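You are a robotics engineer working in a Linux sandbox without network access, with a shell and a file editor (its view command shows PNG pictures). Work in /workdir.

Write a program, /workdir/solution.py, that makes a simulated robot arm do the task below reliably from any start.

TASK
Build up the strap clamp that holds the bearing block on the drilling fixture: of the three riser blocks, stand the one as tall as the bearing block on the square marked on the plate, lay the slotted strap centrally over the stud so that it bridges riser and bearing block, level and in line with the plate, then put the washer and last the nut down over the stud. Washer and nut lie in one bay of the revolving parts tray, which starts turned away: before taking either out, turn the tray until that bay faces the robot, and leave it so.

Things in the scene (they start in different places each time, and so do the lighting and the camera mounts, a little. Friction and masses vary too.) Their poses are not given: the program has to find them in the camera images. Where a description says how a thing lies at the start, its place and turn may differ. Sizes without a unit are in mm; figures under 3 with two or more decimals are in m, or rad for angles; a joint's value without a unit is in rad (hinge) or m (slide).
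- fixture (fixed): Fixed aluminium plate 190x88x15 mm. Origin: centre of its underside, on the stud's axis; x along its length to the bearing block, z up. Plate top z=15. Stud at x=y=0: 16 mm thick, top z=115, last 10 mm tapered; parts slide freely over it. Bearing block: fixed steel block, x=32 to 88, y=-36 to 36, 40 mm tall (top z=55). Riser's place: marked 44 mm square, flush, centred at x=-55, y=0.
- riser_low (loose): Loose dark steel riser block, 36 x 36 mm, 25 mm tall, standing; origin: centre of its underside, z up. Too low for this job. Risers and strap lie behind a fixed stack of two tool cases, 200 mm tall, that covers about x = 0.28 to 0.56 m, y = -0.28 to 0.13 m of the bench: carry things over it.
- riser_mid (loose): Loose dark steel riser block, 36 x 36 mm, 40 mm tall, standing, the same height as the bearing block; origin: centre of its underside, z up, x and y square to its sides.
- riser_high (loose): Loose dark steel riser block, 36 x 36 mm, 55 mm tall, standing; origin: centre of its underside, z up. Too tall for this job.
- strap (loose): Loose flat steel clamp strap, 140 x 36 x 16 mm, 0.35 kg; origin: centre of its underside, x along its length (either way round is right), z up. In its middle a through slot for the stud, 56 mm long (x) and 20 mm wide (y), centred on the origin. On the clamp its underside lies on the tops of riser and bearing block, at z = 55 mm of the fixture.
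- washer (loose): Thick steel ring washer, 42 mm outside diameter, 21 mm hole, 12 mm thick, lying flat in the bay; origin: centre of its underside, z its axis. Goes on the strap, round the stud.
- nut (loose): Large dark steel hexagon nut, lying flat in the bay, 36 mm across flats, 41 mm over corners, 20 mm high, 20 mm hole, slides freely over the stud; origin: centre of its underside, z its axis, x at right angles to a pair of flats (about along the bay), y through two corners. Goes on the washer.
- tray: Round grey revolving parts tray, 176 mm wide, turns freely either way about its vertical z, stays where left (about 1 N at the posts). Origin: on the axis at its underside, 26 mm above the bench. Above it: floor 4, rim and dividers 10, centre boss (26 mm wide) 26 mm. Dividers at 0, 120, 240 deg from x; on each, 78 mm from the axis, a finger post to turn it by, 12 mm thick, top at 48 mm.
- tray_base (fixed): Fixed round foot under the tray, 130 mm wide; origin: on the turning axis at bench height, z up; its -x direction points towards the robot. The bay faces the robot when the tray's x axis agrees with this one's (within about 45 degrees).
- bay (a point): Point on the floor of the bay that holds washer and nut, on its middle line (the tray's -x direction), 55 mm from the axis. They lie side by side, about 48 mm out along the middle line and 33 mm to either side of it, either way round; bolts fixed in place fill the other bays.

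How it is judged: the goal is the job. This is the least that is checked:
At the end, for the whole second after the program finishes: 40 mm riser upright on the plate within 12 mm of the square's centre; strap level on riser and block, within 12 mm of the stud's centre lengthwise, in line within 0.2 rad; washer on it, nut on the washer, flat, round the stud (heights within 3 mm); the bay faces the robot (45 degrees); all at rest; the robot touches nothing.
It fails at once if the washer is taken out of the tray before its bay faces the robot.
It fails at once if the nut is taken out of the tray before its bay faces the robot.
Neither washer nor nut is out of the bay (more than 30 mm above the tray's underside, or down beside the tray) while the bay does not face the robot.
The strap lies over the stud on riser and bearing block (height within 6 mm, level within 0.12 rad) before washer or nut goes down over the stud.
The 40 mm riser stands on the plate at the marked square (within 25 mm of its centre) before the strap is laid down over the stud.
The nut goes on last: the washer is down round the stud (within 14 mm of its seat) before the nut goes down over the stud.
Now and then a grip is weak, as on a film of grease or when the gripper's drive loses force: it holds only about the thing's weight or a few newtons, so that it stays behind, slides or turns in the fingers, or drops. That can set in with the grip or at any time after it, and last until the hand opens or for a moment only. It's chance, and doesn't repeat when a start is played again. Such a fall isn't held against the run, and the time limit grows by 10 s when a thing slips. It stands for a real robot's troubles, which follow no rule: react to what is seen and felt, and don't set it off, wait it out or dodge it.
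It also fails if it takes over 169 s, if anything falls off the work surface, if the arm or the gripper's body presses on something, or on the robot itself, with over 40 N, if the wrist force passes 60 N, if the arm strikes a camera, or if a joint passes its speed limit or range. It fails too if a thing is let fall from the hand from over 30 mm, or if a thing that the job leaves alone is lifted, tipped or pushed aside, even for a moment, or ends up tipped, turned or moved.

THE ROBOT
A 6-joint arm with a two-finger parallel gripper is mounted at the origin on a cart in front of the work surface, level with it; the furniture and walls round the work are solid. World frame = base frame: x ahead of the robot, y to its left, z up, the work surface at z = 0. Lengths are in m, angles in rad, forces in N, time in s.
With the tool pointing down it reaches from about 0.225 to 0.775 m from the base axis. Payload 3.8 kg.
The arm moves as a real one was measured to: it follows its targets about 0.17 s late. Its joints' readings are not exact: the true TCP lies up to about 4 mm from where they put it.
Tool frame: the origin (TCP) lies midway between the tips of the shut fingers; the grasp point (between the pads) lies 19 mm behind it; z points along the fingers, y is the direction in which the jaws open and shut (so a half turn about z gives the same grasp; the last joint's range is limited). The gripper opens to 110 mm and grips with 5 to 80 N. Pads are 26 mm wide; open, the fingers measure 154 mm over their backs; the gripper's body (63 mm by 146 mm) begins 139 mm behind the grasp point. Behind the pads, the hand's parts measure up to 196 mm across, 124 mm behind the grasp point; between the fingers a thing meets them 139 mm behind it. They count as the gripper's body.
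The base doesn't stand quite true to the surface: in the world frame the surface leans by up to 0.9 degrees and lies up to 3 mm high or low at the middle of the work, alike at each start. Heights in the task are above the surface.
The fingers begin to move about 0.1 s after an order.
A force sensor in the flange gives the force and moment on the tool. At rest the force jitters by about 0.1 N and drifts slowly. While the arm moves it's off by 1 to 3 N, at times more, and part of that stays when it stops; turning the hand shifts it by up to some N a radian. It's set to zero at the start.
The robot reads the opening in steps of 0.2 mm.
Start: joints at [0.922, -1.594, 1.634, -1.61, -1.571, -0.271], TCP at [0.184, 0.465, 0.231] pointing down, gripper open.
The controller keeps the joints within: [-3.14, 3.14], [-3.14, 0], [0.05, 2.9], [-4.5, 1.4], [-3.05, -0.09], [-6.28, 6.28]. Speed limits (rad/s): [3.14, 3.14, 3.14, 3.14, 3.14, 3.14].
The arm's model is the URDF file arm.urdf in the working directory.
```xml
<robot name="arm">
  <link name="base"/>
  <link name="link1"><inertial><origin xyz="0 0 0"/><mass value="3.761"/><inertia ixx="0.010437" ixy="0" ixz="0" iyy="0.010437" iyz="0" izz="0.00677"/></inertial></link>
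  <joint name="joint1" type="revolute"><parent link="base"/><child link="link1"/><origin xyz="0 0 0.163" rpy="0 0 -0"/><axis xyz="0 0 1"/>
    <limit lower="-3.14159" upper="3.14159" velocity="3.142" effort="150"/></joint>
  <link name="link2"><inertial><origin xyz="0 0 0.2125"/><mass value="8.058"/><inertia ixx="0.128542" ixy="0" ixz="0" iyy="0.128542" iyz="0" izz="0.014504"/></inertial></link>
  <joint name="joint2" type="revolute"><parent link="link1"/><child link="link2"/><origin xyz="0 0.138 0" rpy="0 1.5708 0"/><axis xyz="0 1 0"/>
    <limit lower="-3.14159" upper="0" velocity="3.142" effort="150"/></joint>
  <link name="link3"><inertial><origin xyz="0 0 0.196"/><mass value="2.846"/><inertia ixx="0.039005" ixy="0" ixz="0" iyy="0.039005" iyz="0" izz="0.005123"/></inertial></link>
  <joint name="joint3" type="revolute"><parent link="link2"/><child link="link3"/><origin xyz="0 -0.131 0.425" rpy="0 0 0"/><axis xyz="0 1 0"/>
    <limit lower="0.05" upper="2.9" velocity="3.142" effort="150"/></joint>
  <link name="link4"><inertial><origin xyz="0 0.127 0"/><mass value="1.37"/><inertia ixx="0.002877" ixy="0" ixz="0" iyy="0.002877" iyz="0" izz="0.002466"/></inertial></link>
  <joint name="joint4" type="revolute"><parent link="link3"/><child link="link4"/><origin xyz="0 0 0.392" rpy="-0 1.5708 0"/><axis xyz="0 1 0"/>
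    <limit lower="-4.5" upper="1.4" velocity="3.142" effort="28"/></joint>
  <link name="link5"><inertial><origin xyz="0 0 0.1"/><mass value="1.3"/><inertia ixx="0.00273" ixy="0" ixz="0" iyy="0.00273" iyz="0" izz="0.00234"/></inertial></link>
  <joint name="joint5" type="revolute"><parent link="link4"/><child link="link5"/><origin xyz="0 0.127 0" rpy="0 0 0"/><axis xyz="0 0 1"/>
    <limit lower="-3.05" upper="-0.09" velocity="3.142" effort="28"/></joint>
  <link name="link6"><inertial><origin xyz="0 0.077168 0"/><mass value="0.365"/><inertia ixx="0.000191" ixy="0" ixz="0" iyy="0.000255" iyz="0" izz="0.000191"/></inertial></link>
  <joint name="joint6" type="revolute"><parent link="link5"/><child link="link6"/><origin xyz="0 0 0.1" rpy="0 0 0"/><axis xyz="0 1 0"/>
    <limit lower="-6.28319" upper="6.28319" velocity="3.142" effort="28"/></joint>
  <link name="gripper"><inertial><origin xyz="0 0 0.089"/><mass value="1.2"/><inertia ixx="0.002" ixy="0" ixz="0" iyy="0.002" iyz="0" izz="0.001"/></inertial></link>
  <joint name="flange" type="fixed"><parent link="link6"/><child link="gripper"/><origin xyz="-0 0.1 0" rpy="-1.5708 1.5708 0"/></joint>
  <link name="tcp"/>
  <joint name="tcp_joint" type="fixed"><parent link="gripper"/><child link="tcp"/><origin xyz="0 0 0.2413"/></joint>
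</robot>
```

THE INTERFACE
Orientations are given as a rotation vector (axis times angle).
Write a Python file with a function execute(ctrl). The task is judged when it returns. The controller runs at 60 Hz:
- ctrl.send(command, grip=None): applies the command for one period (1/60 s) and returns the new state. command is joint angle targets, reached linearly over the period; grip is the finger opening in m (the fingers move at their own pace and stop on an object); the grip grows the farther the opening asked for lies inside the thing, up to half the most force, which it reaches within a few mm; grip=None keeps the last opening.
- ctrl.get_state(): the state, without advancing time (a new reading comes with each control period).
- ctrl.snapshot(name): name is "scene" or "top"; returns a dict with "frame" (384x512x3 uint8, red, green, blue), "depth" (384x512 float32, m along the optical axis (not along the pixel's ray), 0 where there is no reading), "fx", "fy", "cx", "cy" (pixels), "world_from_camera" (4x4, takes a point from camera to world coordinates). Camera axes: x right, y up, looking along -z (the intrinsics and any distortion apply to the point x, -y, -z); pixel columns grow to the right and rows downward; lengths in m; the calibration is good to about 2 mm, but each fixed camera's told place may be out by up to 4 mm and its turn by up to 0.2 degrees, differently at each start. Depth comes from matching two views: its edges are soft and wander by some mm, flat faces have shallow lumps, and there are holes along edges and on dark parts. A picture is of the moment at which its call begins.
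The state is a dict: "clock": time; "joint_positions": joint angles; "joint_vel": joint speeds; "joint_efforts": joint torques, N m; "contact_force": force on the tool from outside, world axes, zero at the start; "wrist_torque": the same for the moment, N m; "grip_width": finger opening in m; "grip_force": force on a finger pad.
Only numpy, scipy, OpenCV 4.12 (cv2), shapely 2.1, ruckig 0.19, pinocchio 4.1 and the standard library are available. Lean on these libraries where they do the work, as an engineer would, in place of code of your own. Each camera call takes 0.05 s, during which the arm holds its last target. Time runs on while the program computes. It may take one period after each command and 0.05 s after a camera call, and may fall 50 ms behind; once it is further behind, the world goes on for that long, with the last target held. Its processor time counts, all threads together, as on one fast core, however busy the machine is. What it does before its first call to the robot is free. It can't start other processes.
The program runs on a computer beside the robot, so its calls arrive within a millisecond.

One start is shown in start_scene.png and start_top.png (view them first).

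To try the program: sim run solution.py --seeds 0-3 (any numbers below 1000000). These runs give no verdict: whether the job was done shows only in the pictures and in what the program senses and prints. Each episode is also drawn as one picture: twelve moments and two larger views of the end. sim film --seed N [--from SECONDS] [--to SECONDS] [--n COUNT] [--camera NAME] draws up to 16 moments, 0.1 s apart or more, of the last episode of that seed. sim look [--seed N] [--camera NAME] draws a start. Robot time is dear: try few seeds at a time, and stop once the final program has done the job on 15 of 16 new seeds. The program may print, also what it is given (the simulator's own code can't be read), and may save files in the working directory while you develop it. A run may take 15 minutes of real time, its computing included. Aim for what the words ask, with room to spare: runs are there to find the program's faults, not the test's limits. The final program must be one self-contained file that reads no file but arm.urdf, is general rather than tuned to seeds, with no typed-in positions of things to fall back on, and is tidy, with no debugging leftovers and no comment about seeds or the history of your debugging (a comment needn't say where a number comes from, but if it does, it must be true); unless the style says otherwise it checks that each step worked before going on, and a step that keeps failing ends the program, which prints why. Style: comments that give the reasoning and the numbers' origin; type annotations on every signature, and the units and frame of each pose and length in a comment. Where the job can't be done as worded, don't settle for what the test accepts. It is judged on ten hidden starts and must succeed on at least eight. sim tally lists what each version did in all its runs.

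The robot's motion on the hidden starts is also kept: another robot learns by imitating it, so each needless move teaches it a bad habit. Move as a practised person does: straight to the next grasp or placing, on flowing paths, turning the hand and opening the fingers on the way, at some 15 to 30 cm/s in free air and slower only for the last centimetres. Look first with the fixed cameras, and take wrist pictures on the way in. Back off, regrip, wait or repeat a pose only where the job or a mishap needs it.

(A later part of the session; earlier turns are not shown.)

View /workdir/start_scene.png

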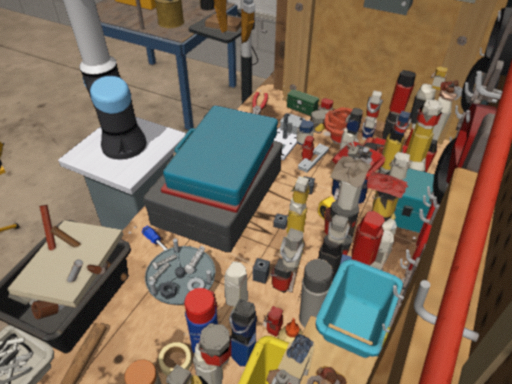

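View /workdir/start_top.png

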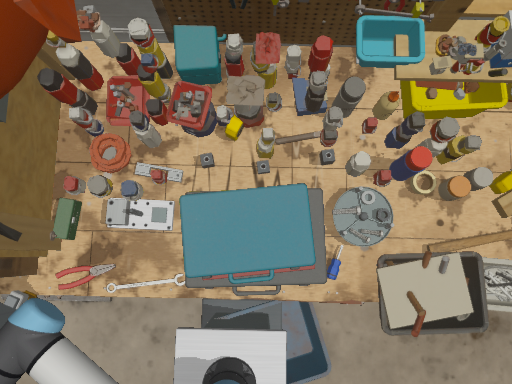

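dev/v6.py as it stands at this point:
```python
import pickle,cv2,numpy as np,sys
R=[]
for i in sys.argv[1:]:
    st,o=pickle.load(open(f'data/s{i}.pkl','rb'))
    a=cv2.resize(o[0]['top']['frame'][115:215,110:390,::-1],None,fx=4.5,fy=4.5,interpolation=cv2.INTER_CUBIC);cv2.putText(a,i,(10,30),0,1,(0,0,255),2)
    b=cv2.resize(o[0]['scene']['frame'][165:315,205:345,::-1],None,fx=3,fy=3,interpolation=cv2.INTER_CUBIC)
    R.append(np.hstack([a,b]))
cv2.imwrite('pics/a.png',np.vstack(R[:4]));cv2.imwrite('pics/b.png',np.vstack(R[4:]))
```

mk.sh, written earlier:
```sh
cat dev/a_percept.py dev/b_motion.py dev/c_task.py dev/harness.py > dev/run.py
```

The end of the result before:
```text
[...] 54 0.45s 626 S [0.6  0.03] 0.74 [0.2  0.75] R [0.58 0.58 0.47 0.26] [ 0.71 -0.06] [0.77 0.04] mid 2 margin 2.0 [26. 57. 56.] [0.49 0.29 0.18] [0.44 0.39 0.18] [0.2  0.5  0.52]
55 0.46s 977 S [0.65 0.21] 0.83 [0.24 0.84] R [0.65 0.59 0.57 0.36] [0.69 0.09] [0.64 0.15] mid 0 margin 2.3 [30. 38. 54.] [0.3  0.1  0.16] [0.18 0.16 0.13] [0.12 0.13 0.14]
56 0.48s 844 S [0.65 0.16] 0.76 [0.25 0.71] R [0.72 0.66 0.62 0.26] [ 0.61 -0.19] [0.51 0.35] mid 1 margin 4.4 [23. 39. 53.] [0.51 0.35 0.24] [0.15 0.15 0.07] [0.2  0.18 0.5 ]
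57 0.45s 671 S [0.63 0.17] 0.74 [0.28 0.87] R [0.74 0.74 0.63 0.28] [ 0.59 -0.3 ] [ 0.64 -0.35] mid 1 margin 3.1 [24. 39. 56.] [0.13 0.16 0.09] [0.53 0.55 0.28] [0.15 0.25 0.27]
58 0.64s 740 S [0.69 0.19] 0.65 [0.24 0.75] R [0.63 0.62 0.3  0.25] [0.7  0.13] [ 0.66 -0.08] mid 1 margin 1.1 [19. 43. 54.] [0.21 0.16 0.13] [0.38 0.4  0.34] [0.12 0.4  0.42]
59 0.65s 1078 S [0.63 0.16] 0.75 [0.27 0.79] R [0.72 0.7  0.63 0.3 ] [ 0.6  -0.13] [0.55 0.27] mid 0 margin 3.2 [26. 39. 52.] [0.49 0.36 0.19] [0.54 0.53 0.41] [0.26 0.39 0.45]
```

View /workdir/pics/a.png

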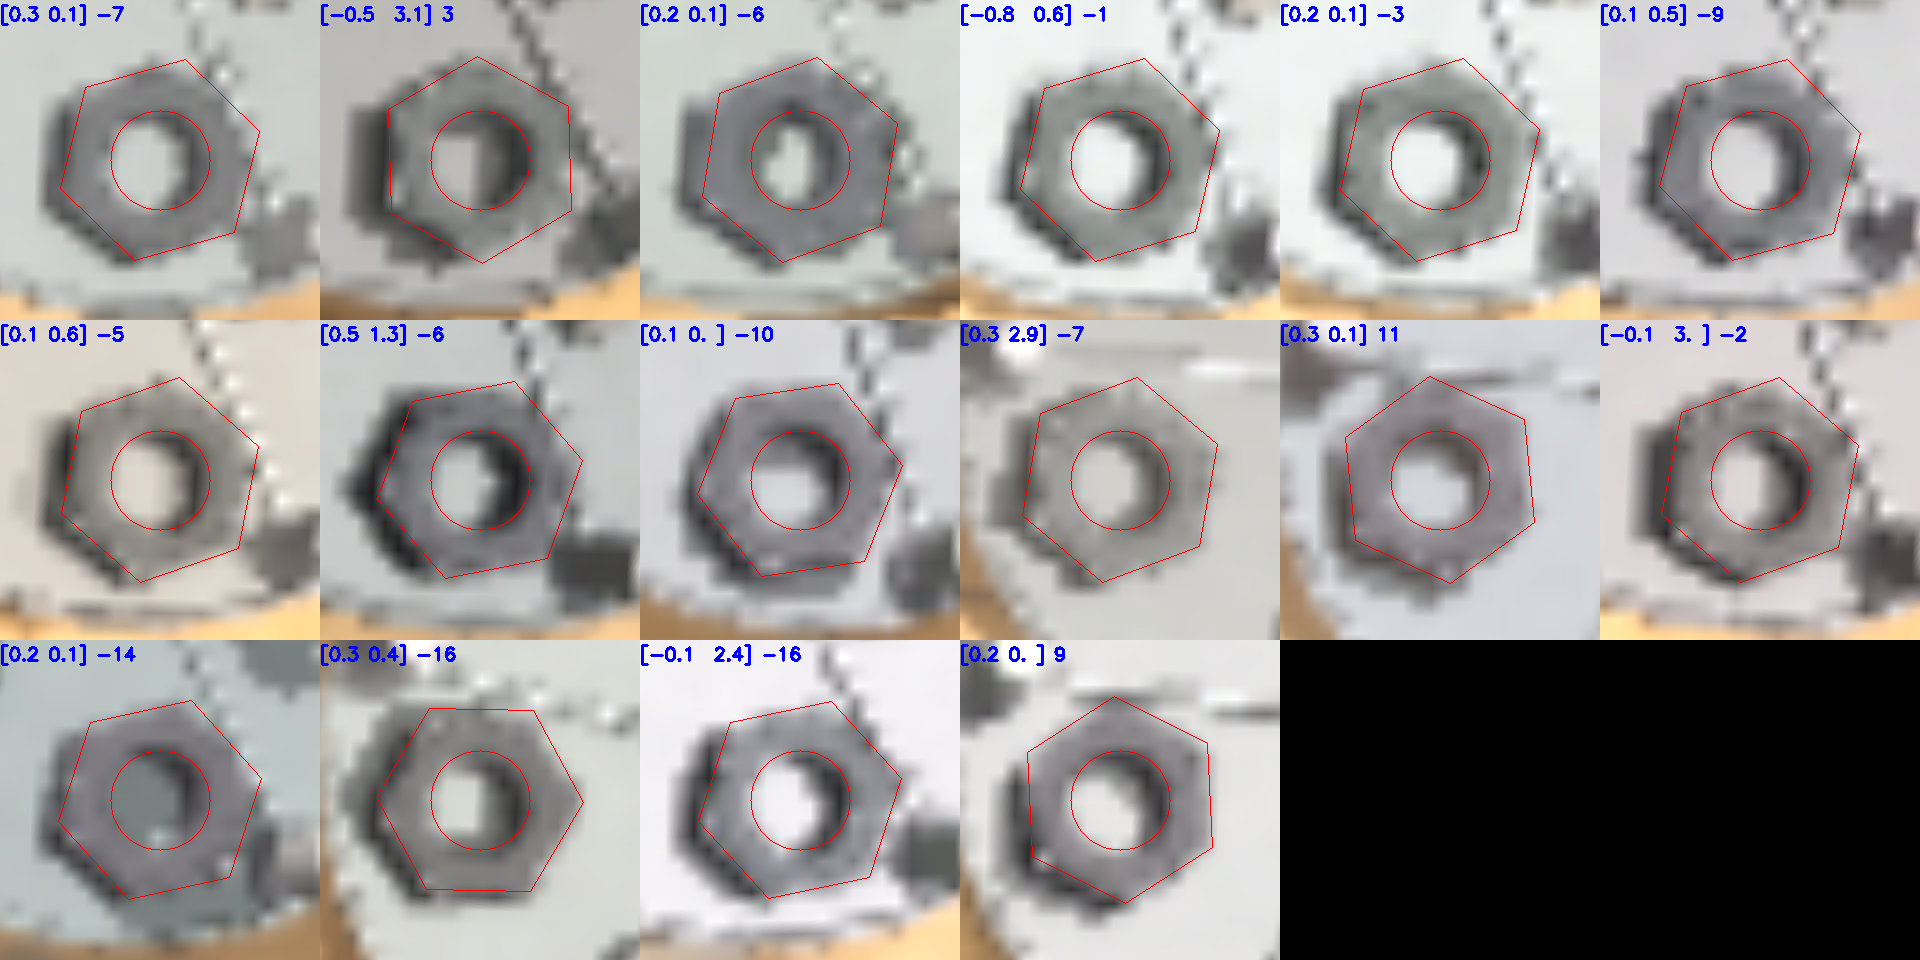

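```bash
cd /workdir; python dev/v6.py 18 33 39 41 47 53 58 37
```

View /workdir/pics/a.png

View /workdir/pics/b.png

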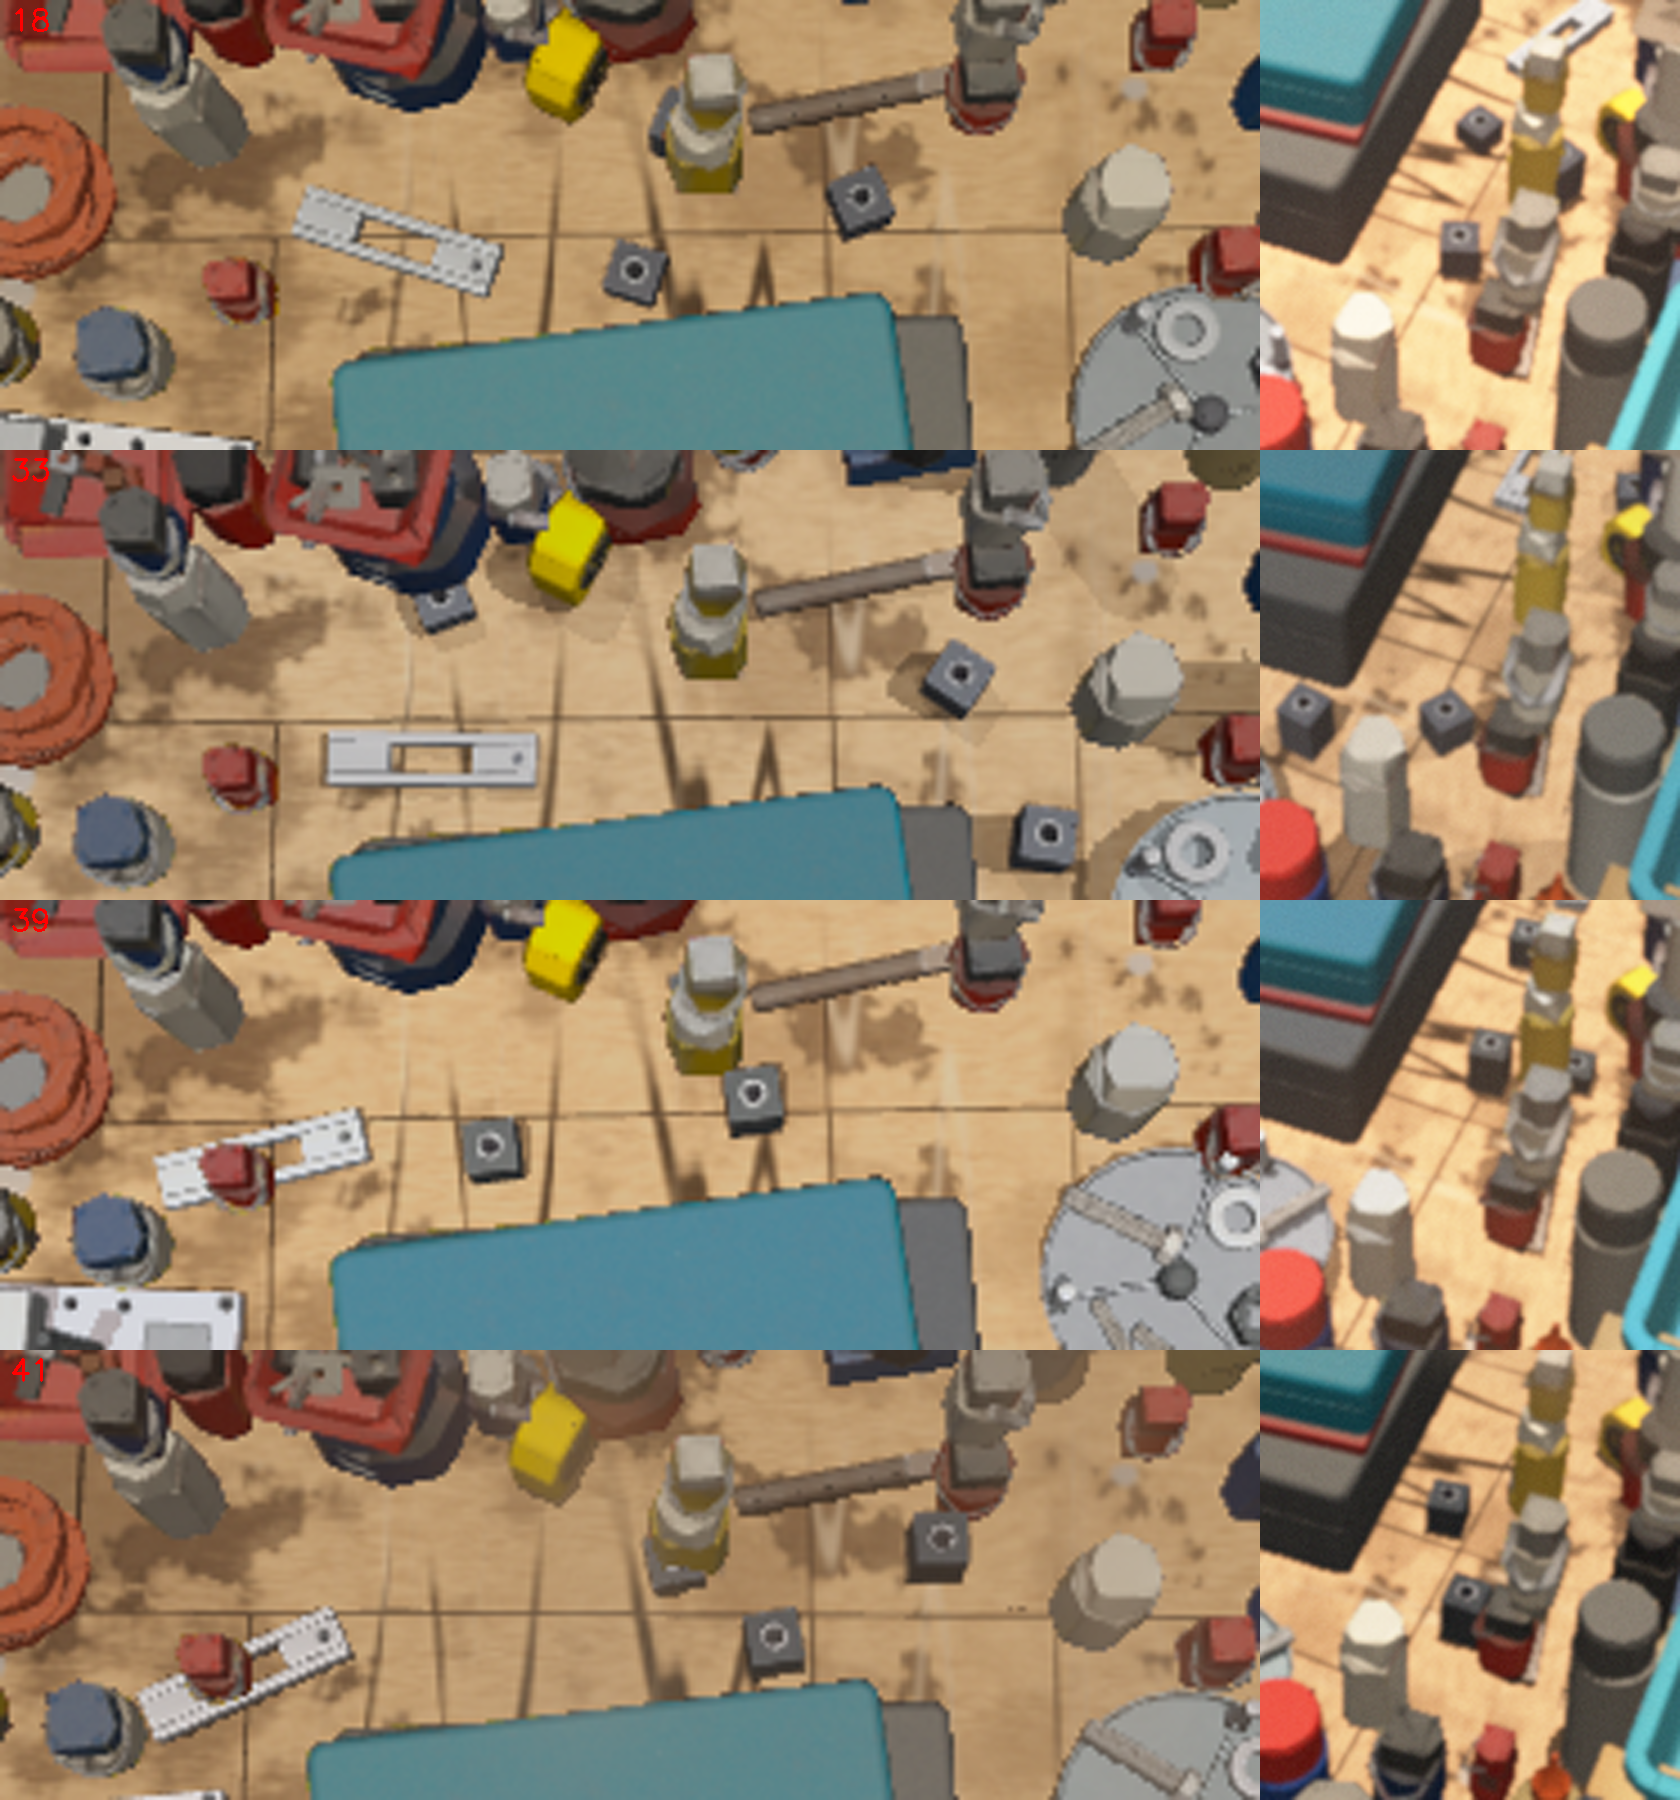

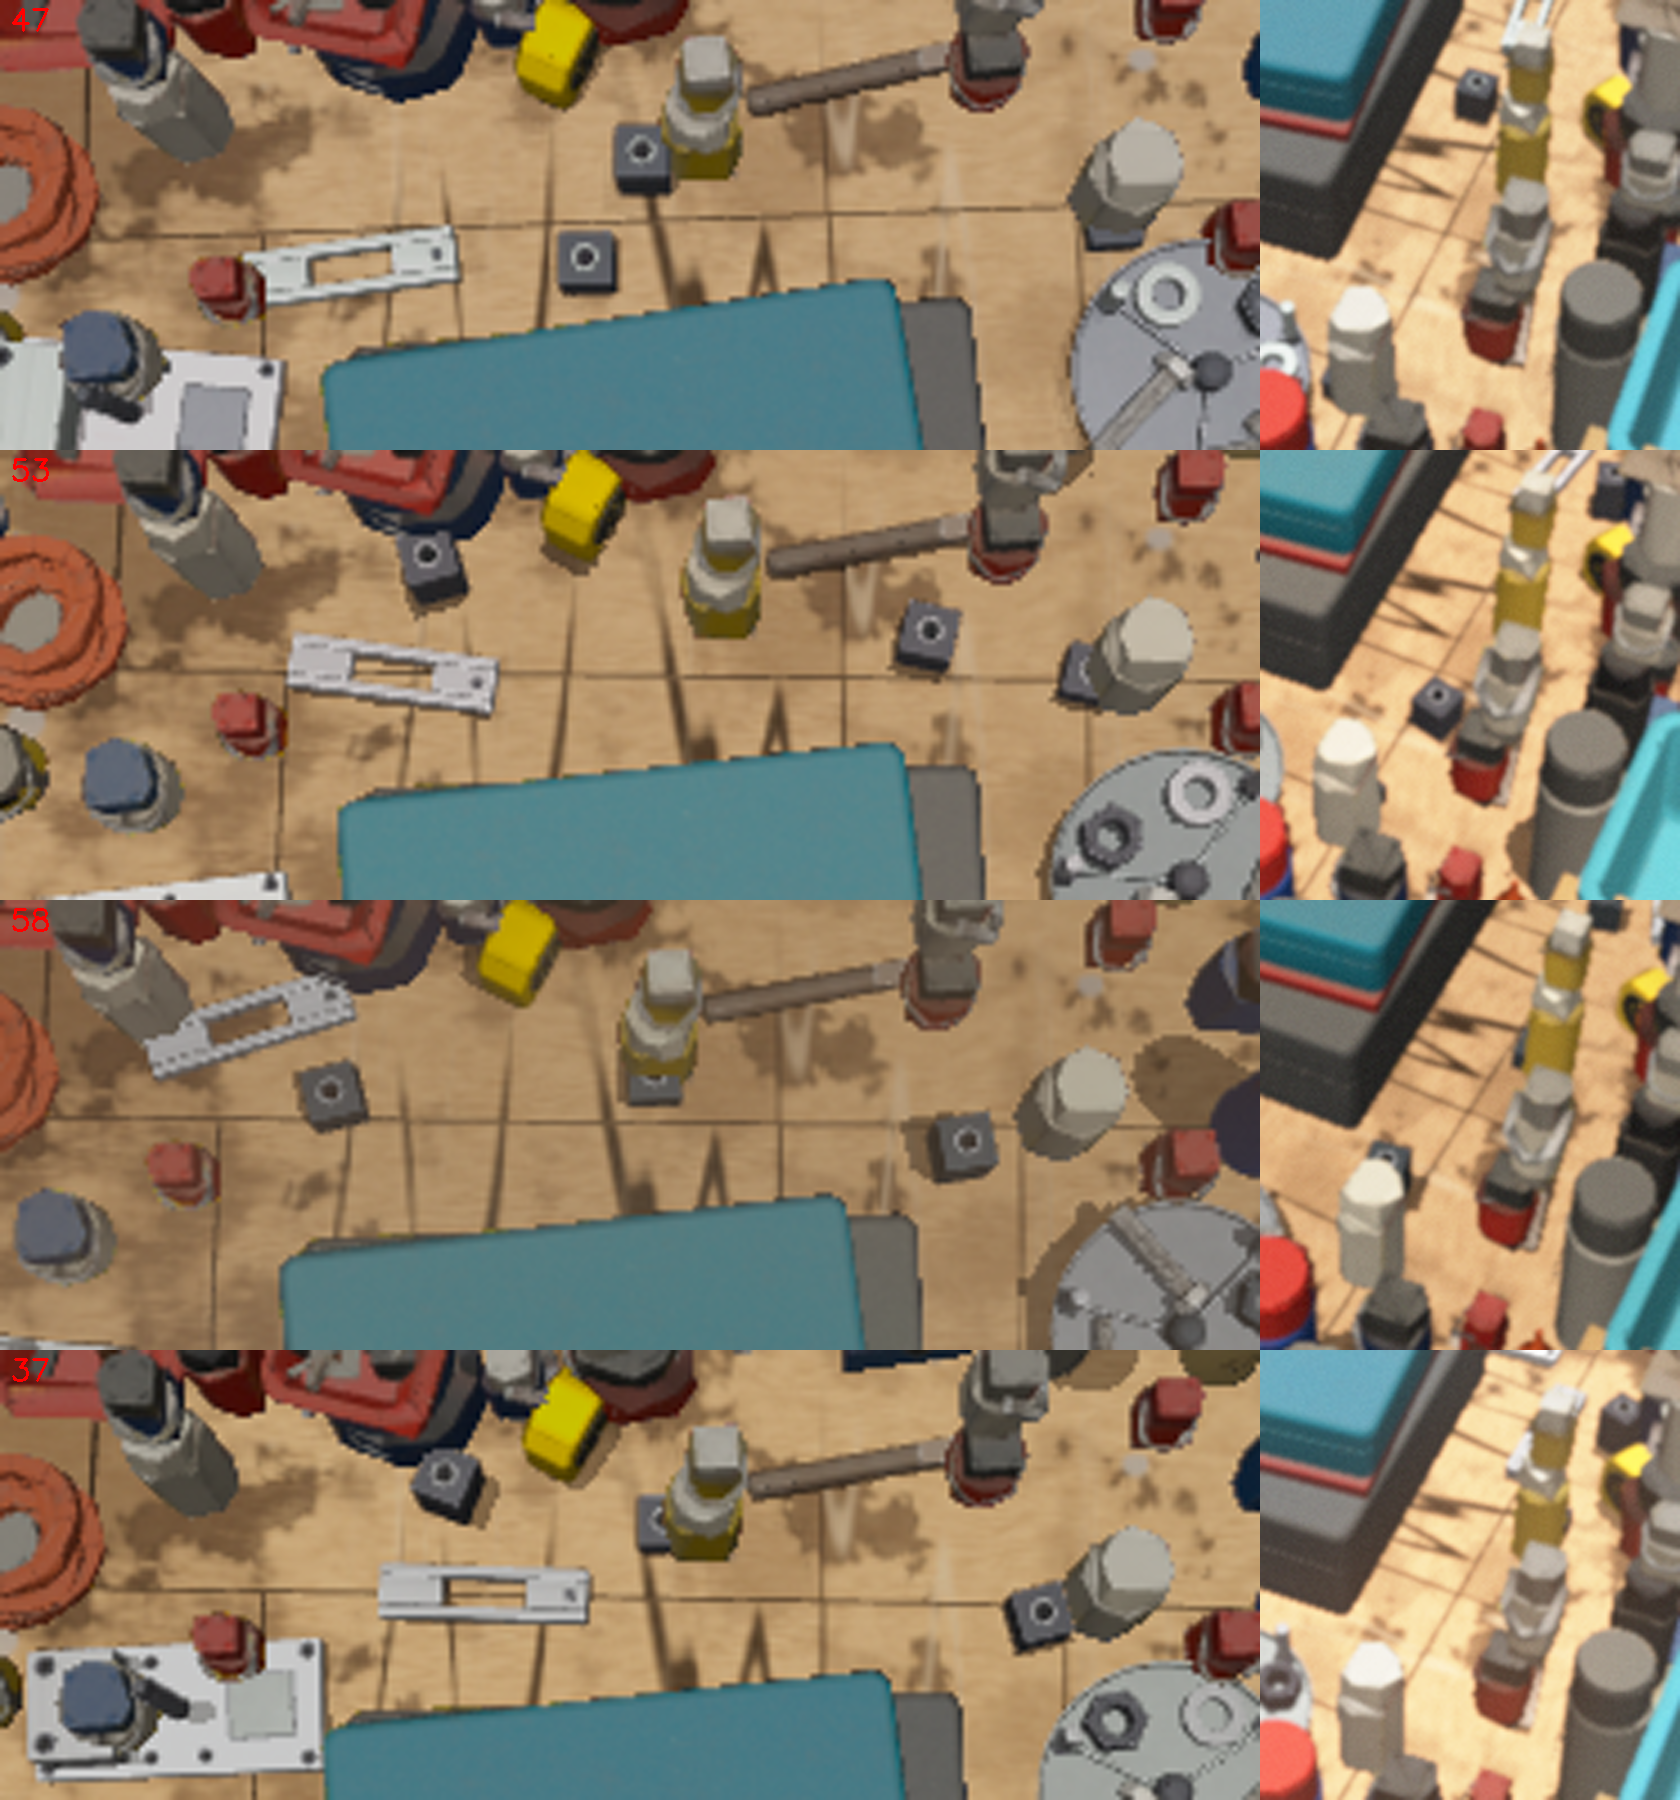

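```bash
cd /workdir; ls; ls dev data | head -120; cat dev/a_percept.py
```

```bash
cd /workdir; cat dev/b_motion.py
```

```bash
cd /workdir; cat dev/c_task.py
```

```bash
cd /workdir; cat dev/harness.py dev/mk.sh dev/t3.py dev/ed.py dev/v6.py; sim tally
```

```text
arm.urdf
data
dev
pics
start_scene.png
start_top.png
data:
e1.pkl
run_18437042.pkl
run_18507299.pkl
run_18620466.pkl
run_18625835.pkl
run_18627678.pkl
run_18628804.pkl
run_18654501.pkl
run_18823331.pkl
run_19303444.pkl
run_19323234.pkl
run_19323770.pkl
run_19353208.pkl
run_19364744.pkl
run_19367044.pkl
run_19379838.pkl
run_19397128.pkl
run_19629623.pkl
run_19630490.pkl
run_19682415.pkl
run_19683330.pkl
run_19683395.pkl
run_19702552.pkl
run_19706201.pkl
run_19754891.pkl
s0.pkl
s1.pkl
s10.pkl
s11.pkl
s12.pkl
s13.pkl
s14.pkl
s15.pkl
s16.pkl
s17.pkl
s18.pkl
s19.pkl
s2.pkl
s20.pkl
s21.pkl
s22.pkl
s23.pkl
s24.pkl
s25.pkl
s26.pkl
s27.pkl
s28.pkl
s29.pkl
s3.pkl
s30.pkl
s31.pkl
s32.pkl
s33.pkl
s34.pkl
s35.pkl
s36.pkl
s37.pkl
s38.pkl
s39.pkl
s4.pkl
s40.pkl
s41.pkl
s42.pkl
s43.pkl
s44.pkl
s45.pkl
s46.pkl
s47.pkl
s48.pkl
s49.pkl
s5.pkl
s50.pkl
s51.pkl
s52.pkl
s53.pkl
s54.pkl
s55.pkl
s56.pkl
s57.pkl
s58.pkl
s59.pkl
s6.pkl
s7.pkl
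s8.pkl
s9.pkl

dev:
a_percept.py
b_motion.py
c_task.py
cap.py
e1.py
ed.py
gl.py
harness.py
lg.py
mk.sh
p0.py
probe.py
pv.py
run.py
run2.py
t1.py
t2.py
t3.py
t4.py
v.py
v2.py
v3.py
v4.py
v5.py
v6.py
"""Build up the strap clamp: turn the tray, then riser, strap, washer and nut.

Units are m, rad, N and s. Two frames are used. Both are meant to be the world frame, but they
differ by some mm:
  seen frame: where the top camera's calibration puts things;
  arm frame:  where the joint readings put the TCP.
The tray is turned first. The circle that the hand is led along then shows where the tray's axis
is in the arm frame, which ties the two frames together before any fine work. It also lets the
camera check the turned tray while the arm, which hides what is under it, works elsewhere.

A thing's pose is [x, y, z, yaw] of its origin (seen frame unless said otherwise).
A hand pose is [x, y, z, yaw, pitch] of the TCP: at yaw = pitch = 0 the fingers point down and the
jaws move along world y; pitch leans the hand about the jaws' direction.
"""
from __future__ import annotations

import itertools
from dataclasses import dataclass
from typing import Any, Callable, Iterable, Sequence

import cv2
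import numpy as np
import pinocchio as pin
from scipy import ndimage, optimize

Array = np.ndarray
MM = 1e-3
DT = 1 / 60

# Sizes from the task description; heights are above the thing's own origin.
PLATE_TOP, BLOCK_TOP, STUD_TOP, TAPER = 15 * MM, 55 * MM, 115 * MM, 10 * MM
SQUARE_X = -55 * MM
RISER_HEIGHTS = (25 * MM, 40 * MM, 55 * MM)
TRAY_Z = 26 * MM                      # tray's origin above the bench
TRAY_FLOOR, TRAY_RIM, POST_TOP = 4 * MM, 10 * MM, 48 * MM
POST_RADIUS = 78 * MM                 # from the tray's axis
POST_ANGLES = np.radians([0, 120, 240])
BAY_SPOTS = np.array([[-48, 33], [-48, -33]]) * MM   # tray frame: washer and nut, either way round
CASES_AREA = ((0.28, 0.56), (-0.28, 0.13))           # world x and y ranges of the tool cases
REACH = (0.225, 0.775)                               # from the base axis, tool pointing down

# The part of the bench that is searched and mapped, as a grid (world x, y).
CELL = 4 * MM
GRID_X, GRID_Y = np.arange(0.24, 0.80, CELL), np.arange(-0.62, 0.52, CELL)
GRID = np.stack(np.meshgrid(GRID_X, GRID_Y, indexing="ij"), -1)
IN_REACH = np.linalg.norm(GRID, axis=-1) < REACH[1]
BEHIND_CASES = IN_REACH & (GRID[..., 0] > CASES_AREA[0][1] - 0.05)


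class Failure(Exception):
    """The job cannot go on."""


class Mishap(Exception):
    """A step went wrong; it is worth looking and trying again."""


def wrap(angle: Any, period: float = 2 * np.pi) -> Any:
    return (angle + period / 2) % period - period / 2


def unit(angle: Any) -> Array:
    return np.stack([np.cos(angle), np.sin(angle)], -1)


def turned(xy: Any, angle: Any) -> Array:
    """Plane vectors (..., 2) turned by `angle`."""
    xy, c, s = np.asarray(xy), np.cos(angle), np.sin(angle)
    return np.stack([c * xy[..., 0] - s * xy[..., 1], s * xy[..., 0] + c * xy[..., 1]], -1)


def on(parent: Array, x: float = 0.0, y: float = 0.0, z: float = 0.0) -> Array:
    """Pose of the point (x, y, z) of the parent's frame, turned like the parent."""
    return parent + np.r_[turned([x, y], parent[3]), z, 0.0]


# ---------------------------------------------------------------- what things look like
# A model is a table of edge samples in the thing's own frame, one row each:
#   x, y, outward normal (2), height where the edge faces away from the camera (NaN: not seen
#   then), height where it faces it (an outline runs along the foot of a visible wall), and the
#   weights of "brighter inside" and "greyer inside".
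# Steel is grey; the bench's wood is strongly coloured.
# The builders take mm. Sizes that the task does not give (screws, holes, the ring on a riser)
# were measured in rectified pictures from the top camera.

def edges(points: Array, normals: Array, z: float, foot: float | None, bright: float, grey: float) -> Array:
    rest = [z * MM, (z if foot is None else foot) * MM, bright, grey]
    return np.hstack([points * MM, normals, np.tile(rest, (len(points), 1))])


def circle(x: float, y: float, radius: float, z: float, foot: float | None = None,
           bright: float = 0.0, grey: float = 0.0, hole: bool = False) -> Array:
    normals = unit(np.linspace(0, 2 * np.pi, int(np.clip(1.5 * radius, 8, 60)) // 2 * 2, endpoint=False))
    return edges([x, y] + radius * normals, -normals if hole else normals, z, foot, bright, grey)


def polygon(corners: Array, z: float, foot: float | None = None,
            bright: float = 0.0, grey: float = 0.0, hole: bool = False) -> Array:
    """`corners` run anticlockwise."""
    rows = []
    for a, b in zip(corners, np.roll(corners, -1, 0)):
        length = np.linalg.norm(b - a)
        count = int(np.clip(length / 5, 4, 16))
        normal = turned((b - a) / length, np.pi / 2 if hole else -np.pi / 2)
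        points = a + np.outer((np.arange(count) + 0.5) / count, b - a)
        rows.append(edges(points, np.tile(normal, (count, 1)), z, foot, bright, grey))
    return np.vstack(rows)


def rectangle(length: float, width: float, x: float = 0.0) -> Array:
    return np.array([[1, 1], [-1, 1], [-1, -1], [1, -1]]) * [length / 2, width / 2] + [x, 0]


def riser_model(height: float) -> Array:
    return np.vstack([polygon(rectangle(36, 36), height / MM, 0, bright=-0.5, grey=1),
                      circle(0, 0, 5.5, height / MM, bright=-2.5),
                      circle(0, 0, 10, height / MM, bright=1)])


RISER_TURNS = np.radians(np.arange(0, 90, 9))
FIXTURE_MODEL = np.vstack(
    [polygon(rectangle(190, 88), 15, bright=0.5), polygon(rectangle(190, 88), 15, 0, grey=0.3),
     polygon(rectangle(44, 44, -55), 15, bright=-1)]
    + [circle(x, side * y, radius, z, bright=-1) for side in (1, -1)
       for x, y, radius, z in ((-86, 36, 5, 15), (-18, 32, 4.5, 15), (18, 32, 4.5, 15), (76, 25, 6.5, 55))])
TRAY_MODEL = np.vstack([circle(0, 0, 88, 10, 0, grey=1), circle(0, 0, 13, 26, 4, bright=-1)])
POSTS_MODEL = np.vstack([circle(*(78 * unit(a)), 6, z, bright=bright) for a in POST_ANGLES
                         for z, bright in ((48, 1), (14, -1))])   # white tops, dark stems
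STRAP_MODEL = np.vstack([polygon(rectangle(140, 36), 16, bright=1), polygon(rectangle(140, 36), 16, 0, grey=0.5),
                         polygon(rectangle(56, 20), 16, bright=1, hole=True)])
WASHER_MODEL = np.vstack([circle(0, 0, 21, 12, bright=1), circle(0, 0, 21, 12, 0, grey=0.5),
                          circle(0, 0, 10.5, 12, bright=1, grey=0.5, hole=True)])
NUT_CORNERS = 20.8 * unit(np.radians(np.arange(30, 390, 60)))
NUT_MODEL = np.vstack([polygon(NUT_CORNERS, 19, 0, bright=-1, grey=0.5),
                       circle(0, 0, 10, 19, 0, bright=-0.7, grey=0.35, hole=True),
                       # Its top is lighter than its walls, where those show.
                       polygon(NUT_CORNERS, np.nan, 19, bright=0.7), circle(0, 0, 10.5, np.nan, 19, bright=1, hole=True)])


class View:
    """Pictures from one fixed camera, averaged, since the depth's lumps change with each."""

    def __init__(self, shots: Sequence[dict]) -> None:
        self.shot = shots[0]
        self.rotation, self.eye = self.shot["world_from_camera"][:3, :3], self.shot["world_from_camera"][:3, 3]
        self.colour = sum(s["frame"].astype(np.float32) for s in shots) / len(shots)
        readings = sum((s["depth"] > 0).astype(np.float32) for s in shots)
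        self.depth = sum(s["depth"] for s in shots) / np.maximum(readings, 1)
        red, green, blue = cv2.split(cv2.GaussianBlur(self.colour, (0, 0), 0.5))
        high, low = cv2.max(cv2.max(red, green), blue), cv2.min(cv2.min(red, green), blue)
        self.saturation = (high - low) / (high + 10)
        brightness = red + green + blue
        # Scaled so that a clear edge is a step of about 1 in either channel, whatever the light.
        self.features = cv2.merge([brightness / (0.3 * float(brightness.mean())), self.saturation / -0.2])

    def sample(self, image: Array, points: Array) -> Array:
        """Values of `image` where the points (m, n, 3; seen frame) appear."""
        local = (points - self.eye) @ self.rotation
        column = self.shot["cx"] - self.shot["fx"] * local[..., 0] / local[..., 2]
        row = self.shot["cy"] + self.shot["fy"] * local[..., 1] / local[..., 2]
        return cv2.remap(image, column.astype(np.float32), row.astype(np.float32), cv2.INTER_LINEAR,
                         borderMode=cv2.BORDER_REPLICATE)

    def cloud(self) -> Array:
        """The point (seen frame) at each pixel; NaN where there is no reading."""
        row, column = np.indices(self.depth.shape, dtype=np.float32)
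        depth = np.where(self.depth > 0, self.depth, np.nan)
        local = np.stack([(column - self.shot["cx"]) / self.shot["fx"] * depth,
                          (self.shot["cy"] - row) / self.shot["fy"] * depth, -depth], -1)
        return local @ self.rotation.T + self.eye

    def score(self, model: Array, poses: Array, step: float = 2 * MM) -> Array:
        """How well the model's edges show at each pose, -1 to 1, comparing `step` to either side.

        Each sample's say is capped, so clutter that hides part of a thing costs only its share.
        """
        xy = poses[:, None, :2] + turned(model[:, :2], poses[:, 3:])
        normal = turned(model[:, 2:4], poses[:, 3:])
        facing = np.sum(normal * (self.eye[:2] - xy), -1) > 0
        z = poses[:, 2:3] + np.where(facing, model[:, 5], model[:, 4])
        inside, outside = (self.sample(self.features, np.dstack([xy + s * normal, np.nan_to_num(z)])) for s in (-step, step))
        contrast = (inside - outside) * np.isfinite(z)[..., None]
        return np.sum(contrast / np.sqrt(1 + contrast ** 2) * model[:, 6:], (1, 2)) / np.abs(model[:, 6:]).sum()

    def fit(self, model: Array, guess: Array, shift: float, turns: Iterable[float] = (0.0,)) -> tuple[Array, float]:
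        """Best pose within `shift` of the guess, starting from each of `turns`, and its score."""
        steps = np.linspace(-shift, shift, 2 * int(np.ceil(shift / (3 * MM))) + 1)
        poses = guess + np.array(list(itertools.product(steps, steps, [0.0], turns)))
        pose = poses[np.argmax(self.score(model, poses, 3 * MM))]
        size = np.linalg.norm(model[:, :2], axis=1).max()
        stencil = np.array(list(itertools.product((0, -1, 1), (0, -1, 1), [0], (0, -1 / size, 1 / size))))
        for step in (1.5, 1.5, 0.8, 0.4, 0.2, 0.1):
            poses = pose + stencil * step * MM
            scores = self.score(model, poses)
            pose = poses[np.argmax(scores)]
        return pose, float(scores.max())


# ---------------------------------------------------------------- finding things

class Bench:
    """The bench's plane and the heights of what stands on it (seen frame)."""

    def __init__(self, top: View, side: View) -> None:
        self.view, self.cloud = top, top.cloud()
        points = self.mapped(self.cloud[::4, ::4][top.saturation[::4, ::4] > 0.3])
        points = points[np.abs(points[:, 2]) < 30 * MM]
        self.middle = np.median(points[:, :2], 0)
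        design = np.c_[points[:, :2] - self.middle, np.ones(len(points))]
        plane = optimize.least_squares(lambda p: design @ p - points[:, 2], np.zeros(3),
                                       loss="cauchy", f_scale=3 * MM).x
        # Depth reads up to 10 mm long or short, while the bench is within 3 mm of z = 0 at the
        # middle of the work. So only the slope is used, and the offset corrects the depth.
        self.slope, self.depth_error = plane[:2], plane[2]
        self.seen_z = np.nan_to_num(self.cloud[..., 2] - self.depth_error, nan=0.2).astype(np.float32)   # per pixel; holes count as tall
        self.heights = self.height_map(self.cloud) - np.float32(self.depth_error)
        self.cases = self.find_cases(np.maximum(self.heights, self.height_map(side.cloud())))

    @staticmethod
    def mapped(points: Array) -> Array:
        """Those of the points (n, 3) that lie over the grid, and not high overhead."""
        return points[(points[:, 0] > GRID_X[0]) & (points[:, 0] < GRID_X[-1]) & (points[:, 1] > GRID_Y[0])
                      & (points[:, 1] < GRID_Y[-1]) & (points[:, 2] < 0.27)]

    @staticmethod
    def cell(xy: Array) -> tuple[Array, Array]:
        index = np.rint((xy - [GRID_X[0], GRID_Y[0]]) / CELL).astype(int)
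        return np.clip(index[..., 0], 0, len(GRID_X) - 1), np.clip(index[..., 1], 0, len(GRID_Y) - 1)

    def z(self, xy: Array) -> Array:
        return (xy - self.middle) @ self.slope

    def height_map(self, cloud: Array) -> Array:
        points = self.mapped(cloud.reshape(-1, 3))
        heights = np.zeros((len(GRID_X), len(GRID_Y)), np.float32)
        np.maximum.at(heights, self.cell(points[:, :2]), points[:, 2].astype(np.float32))
        return cv2.medianBlur(cv2.morphologyEx(heights, cv2.MORPH_CLOSE, np.ones((2, 2))), 3)

    def find_cases(self, heights: Array) -> Array:
        """The lower and the upper tool case, as solids."""
        (x0, x1), (y0, y1) = CASES_AREA
        near = np.outer((GRID_X > x0 - 0.02) & (GRID_X < x1 + 0.02), (GRID_Y > y0 - 0.02) & (GRID_Y < y1 + 0.02))
        solids = []
        for above, top in ((0.10, 0.13), (0.165, 0.20)):   # the lower lid's height is read from the depth picture
            labels, _ = ndimage.label(ndimage.binary_opening(near & (heights > above), np.ones((7, 7))))
            if not labels.any():
                raise Failure("the tool cases are not to be seen")
            i, j = np.nonzero(labels == np.argmax(np.bincount(labels[labels > 0])))
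            centre, size, angle = cv2.minAreaRect(np.c_[GRID_X[i], GRID_Y[j]].astype(np.float32))
            solids.append([*centre, np.radians(angle), size[0] / 2, size[1] / 2, 0.0, top + self.z(np.array(centre))])
        return np.array(solids)


def peaks(response: Array, where: Array, count: int) -> Array:
    """Grid indices (n, 2) of the `count` highest local maxima among the cells `where`."""
    found = (response == ndimage.maximum_filter(response, 7)) & where
    return np.argwhere(found)[np.argsort(-response[found])[:count]]


def grey_patches(view: View, bench: Bench, size: tuple[float, float, float], where: Array, count: int,
                 bright: bool) -> list[Array]:
    """Poses, among the cells `where`, of the `count` likeliest grey boxes of this length, width and height."""
    length, width, z = size
    points = np.dstack([GRID, bench.z(GRID) + z])
    grey = np.clip((0.33 - view.sample(view.saturation, points)) / 0.15, 0, 1)
    if bright:
        brightness = view.sample(view.features, points)[..., 0]
        grey *= np.clip(2 * brightness / np.median(brightness) - 1.7, 0, 1)
    half = int((np.hypot(length, width) / 2 + 3 * CELL) / CELL)
    offsets = np.stack(np.mgrid[-half:half + 1, -half:half + 1], -1) * CELL
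    yaws = np.arange(0, np.pi, np.pi / 20) if length > width else np.array([0, np.pi / 4])
    responses = []
    for yaw in yaws:
        beyond = np.max(np.abs(turned(offsets, -yaw)) - [length / 2, width / 2], -1)
        inside, border = beyond < 0, (beyond > CELL) & (beyond < 4 * CELL)
        responses.append(cv2.filter2D(grey, -1, inside / inside.sum() - border / border.sum()))
    return [np.r_[GRID[i, j], bench.z(GRID[i, j]), yaws[np.argmax([r[i, j] for r in responses])]]
            for i, j in peaks(np.max(responses, 0), where, count)]


def best_fit(name: str, fits: Iterable[tuple[Array, float]], least: float) -> Array:
    pose, score = max(fits, key=lambda fit: fit[1])
    DBG(name, pose, score)
    if score < least:
        raise Failure(f"the {name} is not to be seen (best match {score:.2f})")
    return pose


def find_fixture(view: View, bench: Bench) -> Array:
    turns = np.add.outer([0, np.pi], [-0.12, -0.06, 0, 0.06, 0.12]).ravel()
    guesses = grey_patches(view, bench, (0.190, 0.088, PLATE_TOP), IN_REACH, 3, bright=True)
    # The block's top leans out past the plate in the picture, so the grey patch is off centre.
    return best_fit("fixture", (view.fit(FIXTURE_MODEL, g, 12 * MM, turns) for g in guesses), 0.15)


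def find_strap(view: View, bench: Bench, fixture: Array) -> Array:
    off_plate = np.any(np.abs(turned(GRID - fixture[:2], -fixture[3])) > [0.105, 0.055], -1)
    guesses = grey_patches(view, bench, (0.140, 0.036, 16 * MM), BEHIND_CASES & off_plate, 4, bright=True)
    # Where an end is hidden, the patch is off centre lengthwise.
    fits = [view.fit(STRAP_MODEL[::2], on(g, x), 6 * MM, (-0.08, 0, 0.08)) for g in guesses for x in np.arange(-2, 3) * 15 * MM]
    return best_fit("strap", [view.fit(STRAP_MODEL, max(fits, key=lambda fit: fit[1])[0], 3 * MM)], 0.25)


def find_tray(view: View, bench: Bench) -> Array:
    """Pose of the tray's axis; its yaw is left to `read_tray`."""
    guesses = grey_patches(view, bench, (0.156, 0.156, TRAY_Z + TRAY_RIM), IN_REACH, 3, bright=False)   # equal area
    return best_fit("tray", (view.fit(TRAY_MODEL, on(g, z=TRAY_Z), 15 * MM) for g in guesses), 0.3)


def read_tray(view: View, tray: Array) -> tuple[Array, Array, Array]:
    """Poses of tray, washer and nut, given the tray's axis.

    The posts give the turn up to a third of a revolution; a bright and a dark ring side by side
    tell which bay is meant.
    """
    poses = np.tile(tray, (120, 1))
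    poses[:, 3] = np.radians(np.arange(120))
    yaw = poses[np.argmax(view.score(POSTS_MODEL, poses, 3 * MM)), 3]
    options = []
    for third, spots in itertools.product(POST_ANGLES, (BAY_SPOTS, BAY_SPOTS[::-1])):
        pose = np.r_[tray[:3], yaw + third]
        washer, washer_score = view.fit(WASHER_MODEL, on(pose, *spots[0], TRAY_FLOOR), 3 * MM)
        nut, nut_score = view.fit(NUT_MODEL, on(pose, *spots[1], TRAY_FLOOR), 3 * MM, np.radians([-20, -10, 0, 10, 20]))
        options.append((np.array([pose, washer, nut]), washer_score + nut_score))
    DBG('opts', np.array([o[1] for o in options]))
    return tuple(best_fit("bay with washer and nut", options, 0.35))


def riser_sightings(view: View, bench: Bench, tray: Array) -> list[tuple[Array, float]]:
    """Places where a riser shows, as (pose if it were the 40 mm one, score), best first.

    Bottles can hide most of one. So every place is tried whose middle shows no bare bench and
    that has some dark steel at a riser's height.
    """
    tops = np.dstack([GRID, bench.z(GRID) + RISER_HEIGHTS[1]])
    height = view.sample(bench.seen_z, tops)
    saturation, brightness = view.sample(view.saturation, tops), view.sample(view.features, tops)[..., 0]
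    bare = (saturation > 0.3) & (height < 25 * MM)
    steel = (saturation < 0.2) & (brightness < 0.85 * np.median(brightness[bare])) & (height < 70 * MM)
    possible = (BEHIND_CASES & ~ndimage.maximum_filter(bare, 5) & (ndimage.uniform_filter(1.0 * steel, 11) > 0.06)
                & (np.linalg.norm(GRID - tray[:2], axis=-1) > 0.1) & (beside(GRID, bench.cases).min(-1) > 15 * MM))
    model, xy = riser_model(RISER_HEIGHTS[1]), GRID[possible]
    if not len(xy):
        return []
    response = np.zeros(possible.shape)
    response[possible] = np.max([view.score(model, np.c_[xy, bench.z(xy), np.full(len(xy), yaw)], 3 * MM)
                                 for yaw in RISER_TURNS[::2]], 0)
    DBG('possible', len(xy))
    fits = [view.fit(model, np.r_[GRID[i, j], bench.z(GRID[i, j]), 0], 3 * MM, RISER_TURNS) for i, j in peaks(response, possible, 10)]
    sightings: list[tuple[Array, float]] = []
    for pose, score in sorted(fits, key=lambda fit: -fit[1]):
        if all(np.linalg.norm(pose[:2] - other[:2]) > 40 * MM for other, _ in sightings):
            sightings.append((pose, score))
    return sightings


def find_risers(view: View, side: View, bench: Bench, tray: Array) -> list[Array]:
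    """Poses of the low, the 40 mm and the high riser."""
    sightings = riser_sightings(view, bench, tray)
    DBG('risers', np.array([[s, *p[:2]] for p, s in sightings]))
    if len(sightings) < 3 or sightings[1][1] < 0.3:
        raise Failure("the risers are not to be seen")
    poses, misfit = {}, np.zeros((3, 3))
    for i, (pose, quality) in enumerate(sightings[:3]):
        top = pose[:3] + [0, 0, RISER_HEIGHTS[1]]
        patch = top + np.array([[x, y, 0] for x in (-1, 0, 1) for y in (-1, 0, 1)]) * 5 * MM
        depth_says = np.median(view.sample(bench.seen_z, patch[None])) - pose[2]
        scores = np.zeros((2, 3))
        for j, height in enumerate(RISER_HEIGHTS):
            xy = top[:2] + (view.eye[:2] - top[:2]) * (height - RISER_HEIGHTS[1]) / (view.eye[2] - top[2])
            poses[i, j], scores[0, j] = view.fit(riser_model(height), np.r_[xy, bench.z(xy), pose[3]], 3 * MM)
            scores[1, j] = side.fit(riser_model(height), poses[i, j], 9 * MM)[1]
        # Three witnesses to its height: the depth, and how long its walls look from above and from
        # the side (one size up or down costs about 0.08 of score). Those half hidden count for little.
        trust = np.clip((np.array([quality, scores[1].max()]) - 0.35) / 0.2, 0.02, 1)
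        misfit[i] = trust[0] * np.minimum(np.abs(depth_says - np.array(RISER_HEIGHTS)) / (15 * MM), 1) - trust @ scores / 0.08
        DBG('w%d'%i, depth_says*1e3, scores)
    order = optimize.linear_sum_assignment(misfit.T)[1]
    DBG('misfit', misfit, order)
    return [poses[i, j] for j, i in enumerate(order)]


def newcomers(view: View, bench: Bench, count: int) -> Array:
    """Up to `count` points (n, 3) on top of things that were not there at the start."""
    rise = np.where((view.depth > 0) & (bench.view.depth > 0), bench.view.depth - view.depth, 0)
    rise[np.abs(rise) > 0.1] = 0   # the arm, then or now
    rise = cv2.GaussianBlur(cv2.medianBlur(rise.astype(np.float32), 5), (0, 0), 3)
    peaks = (rise == ndimage.maximum_filter(rise, 9)) & (rise > 3 * MM)
    return Bench.mapped(view.cloud()[peaks][np.argsort(-rise[peaks])])[:count]
```

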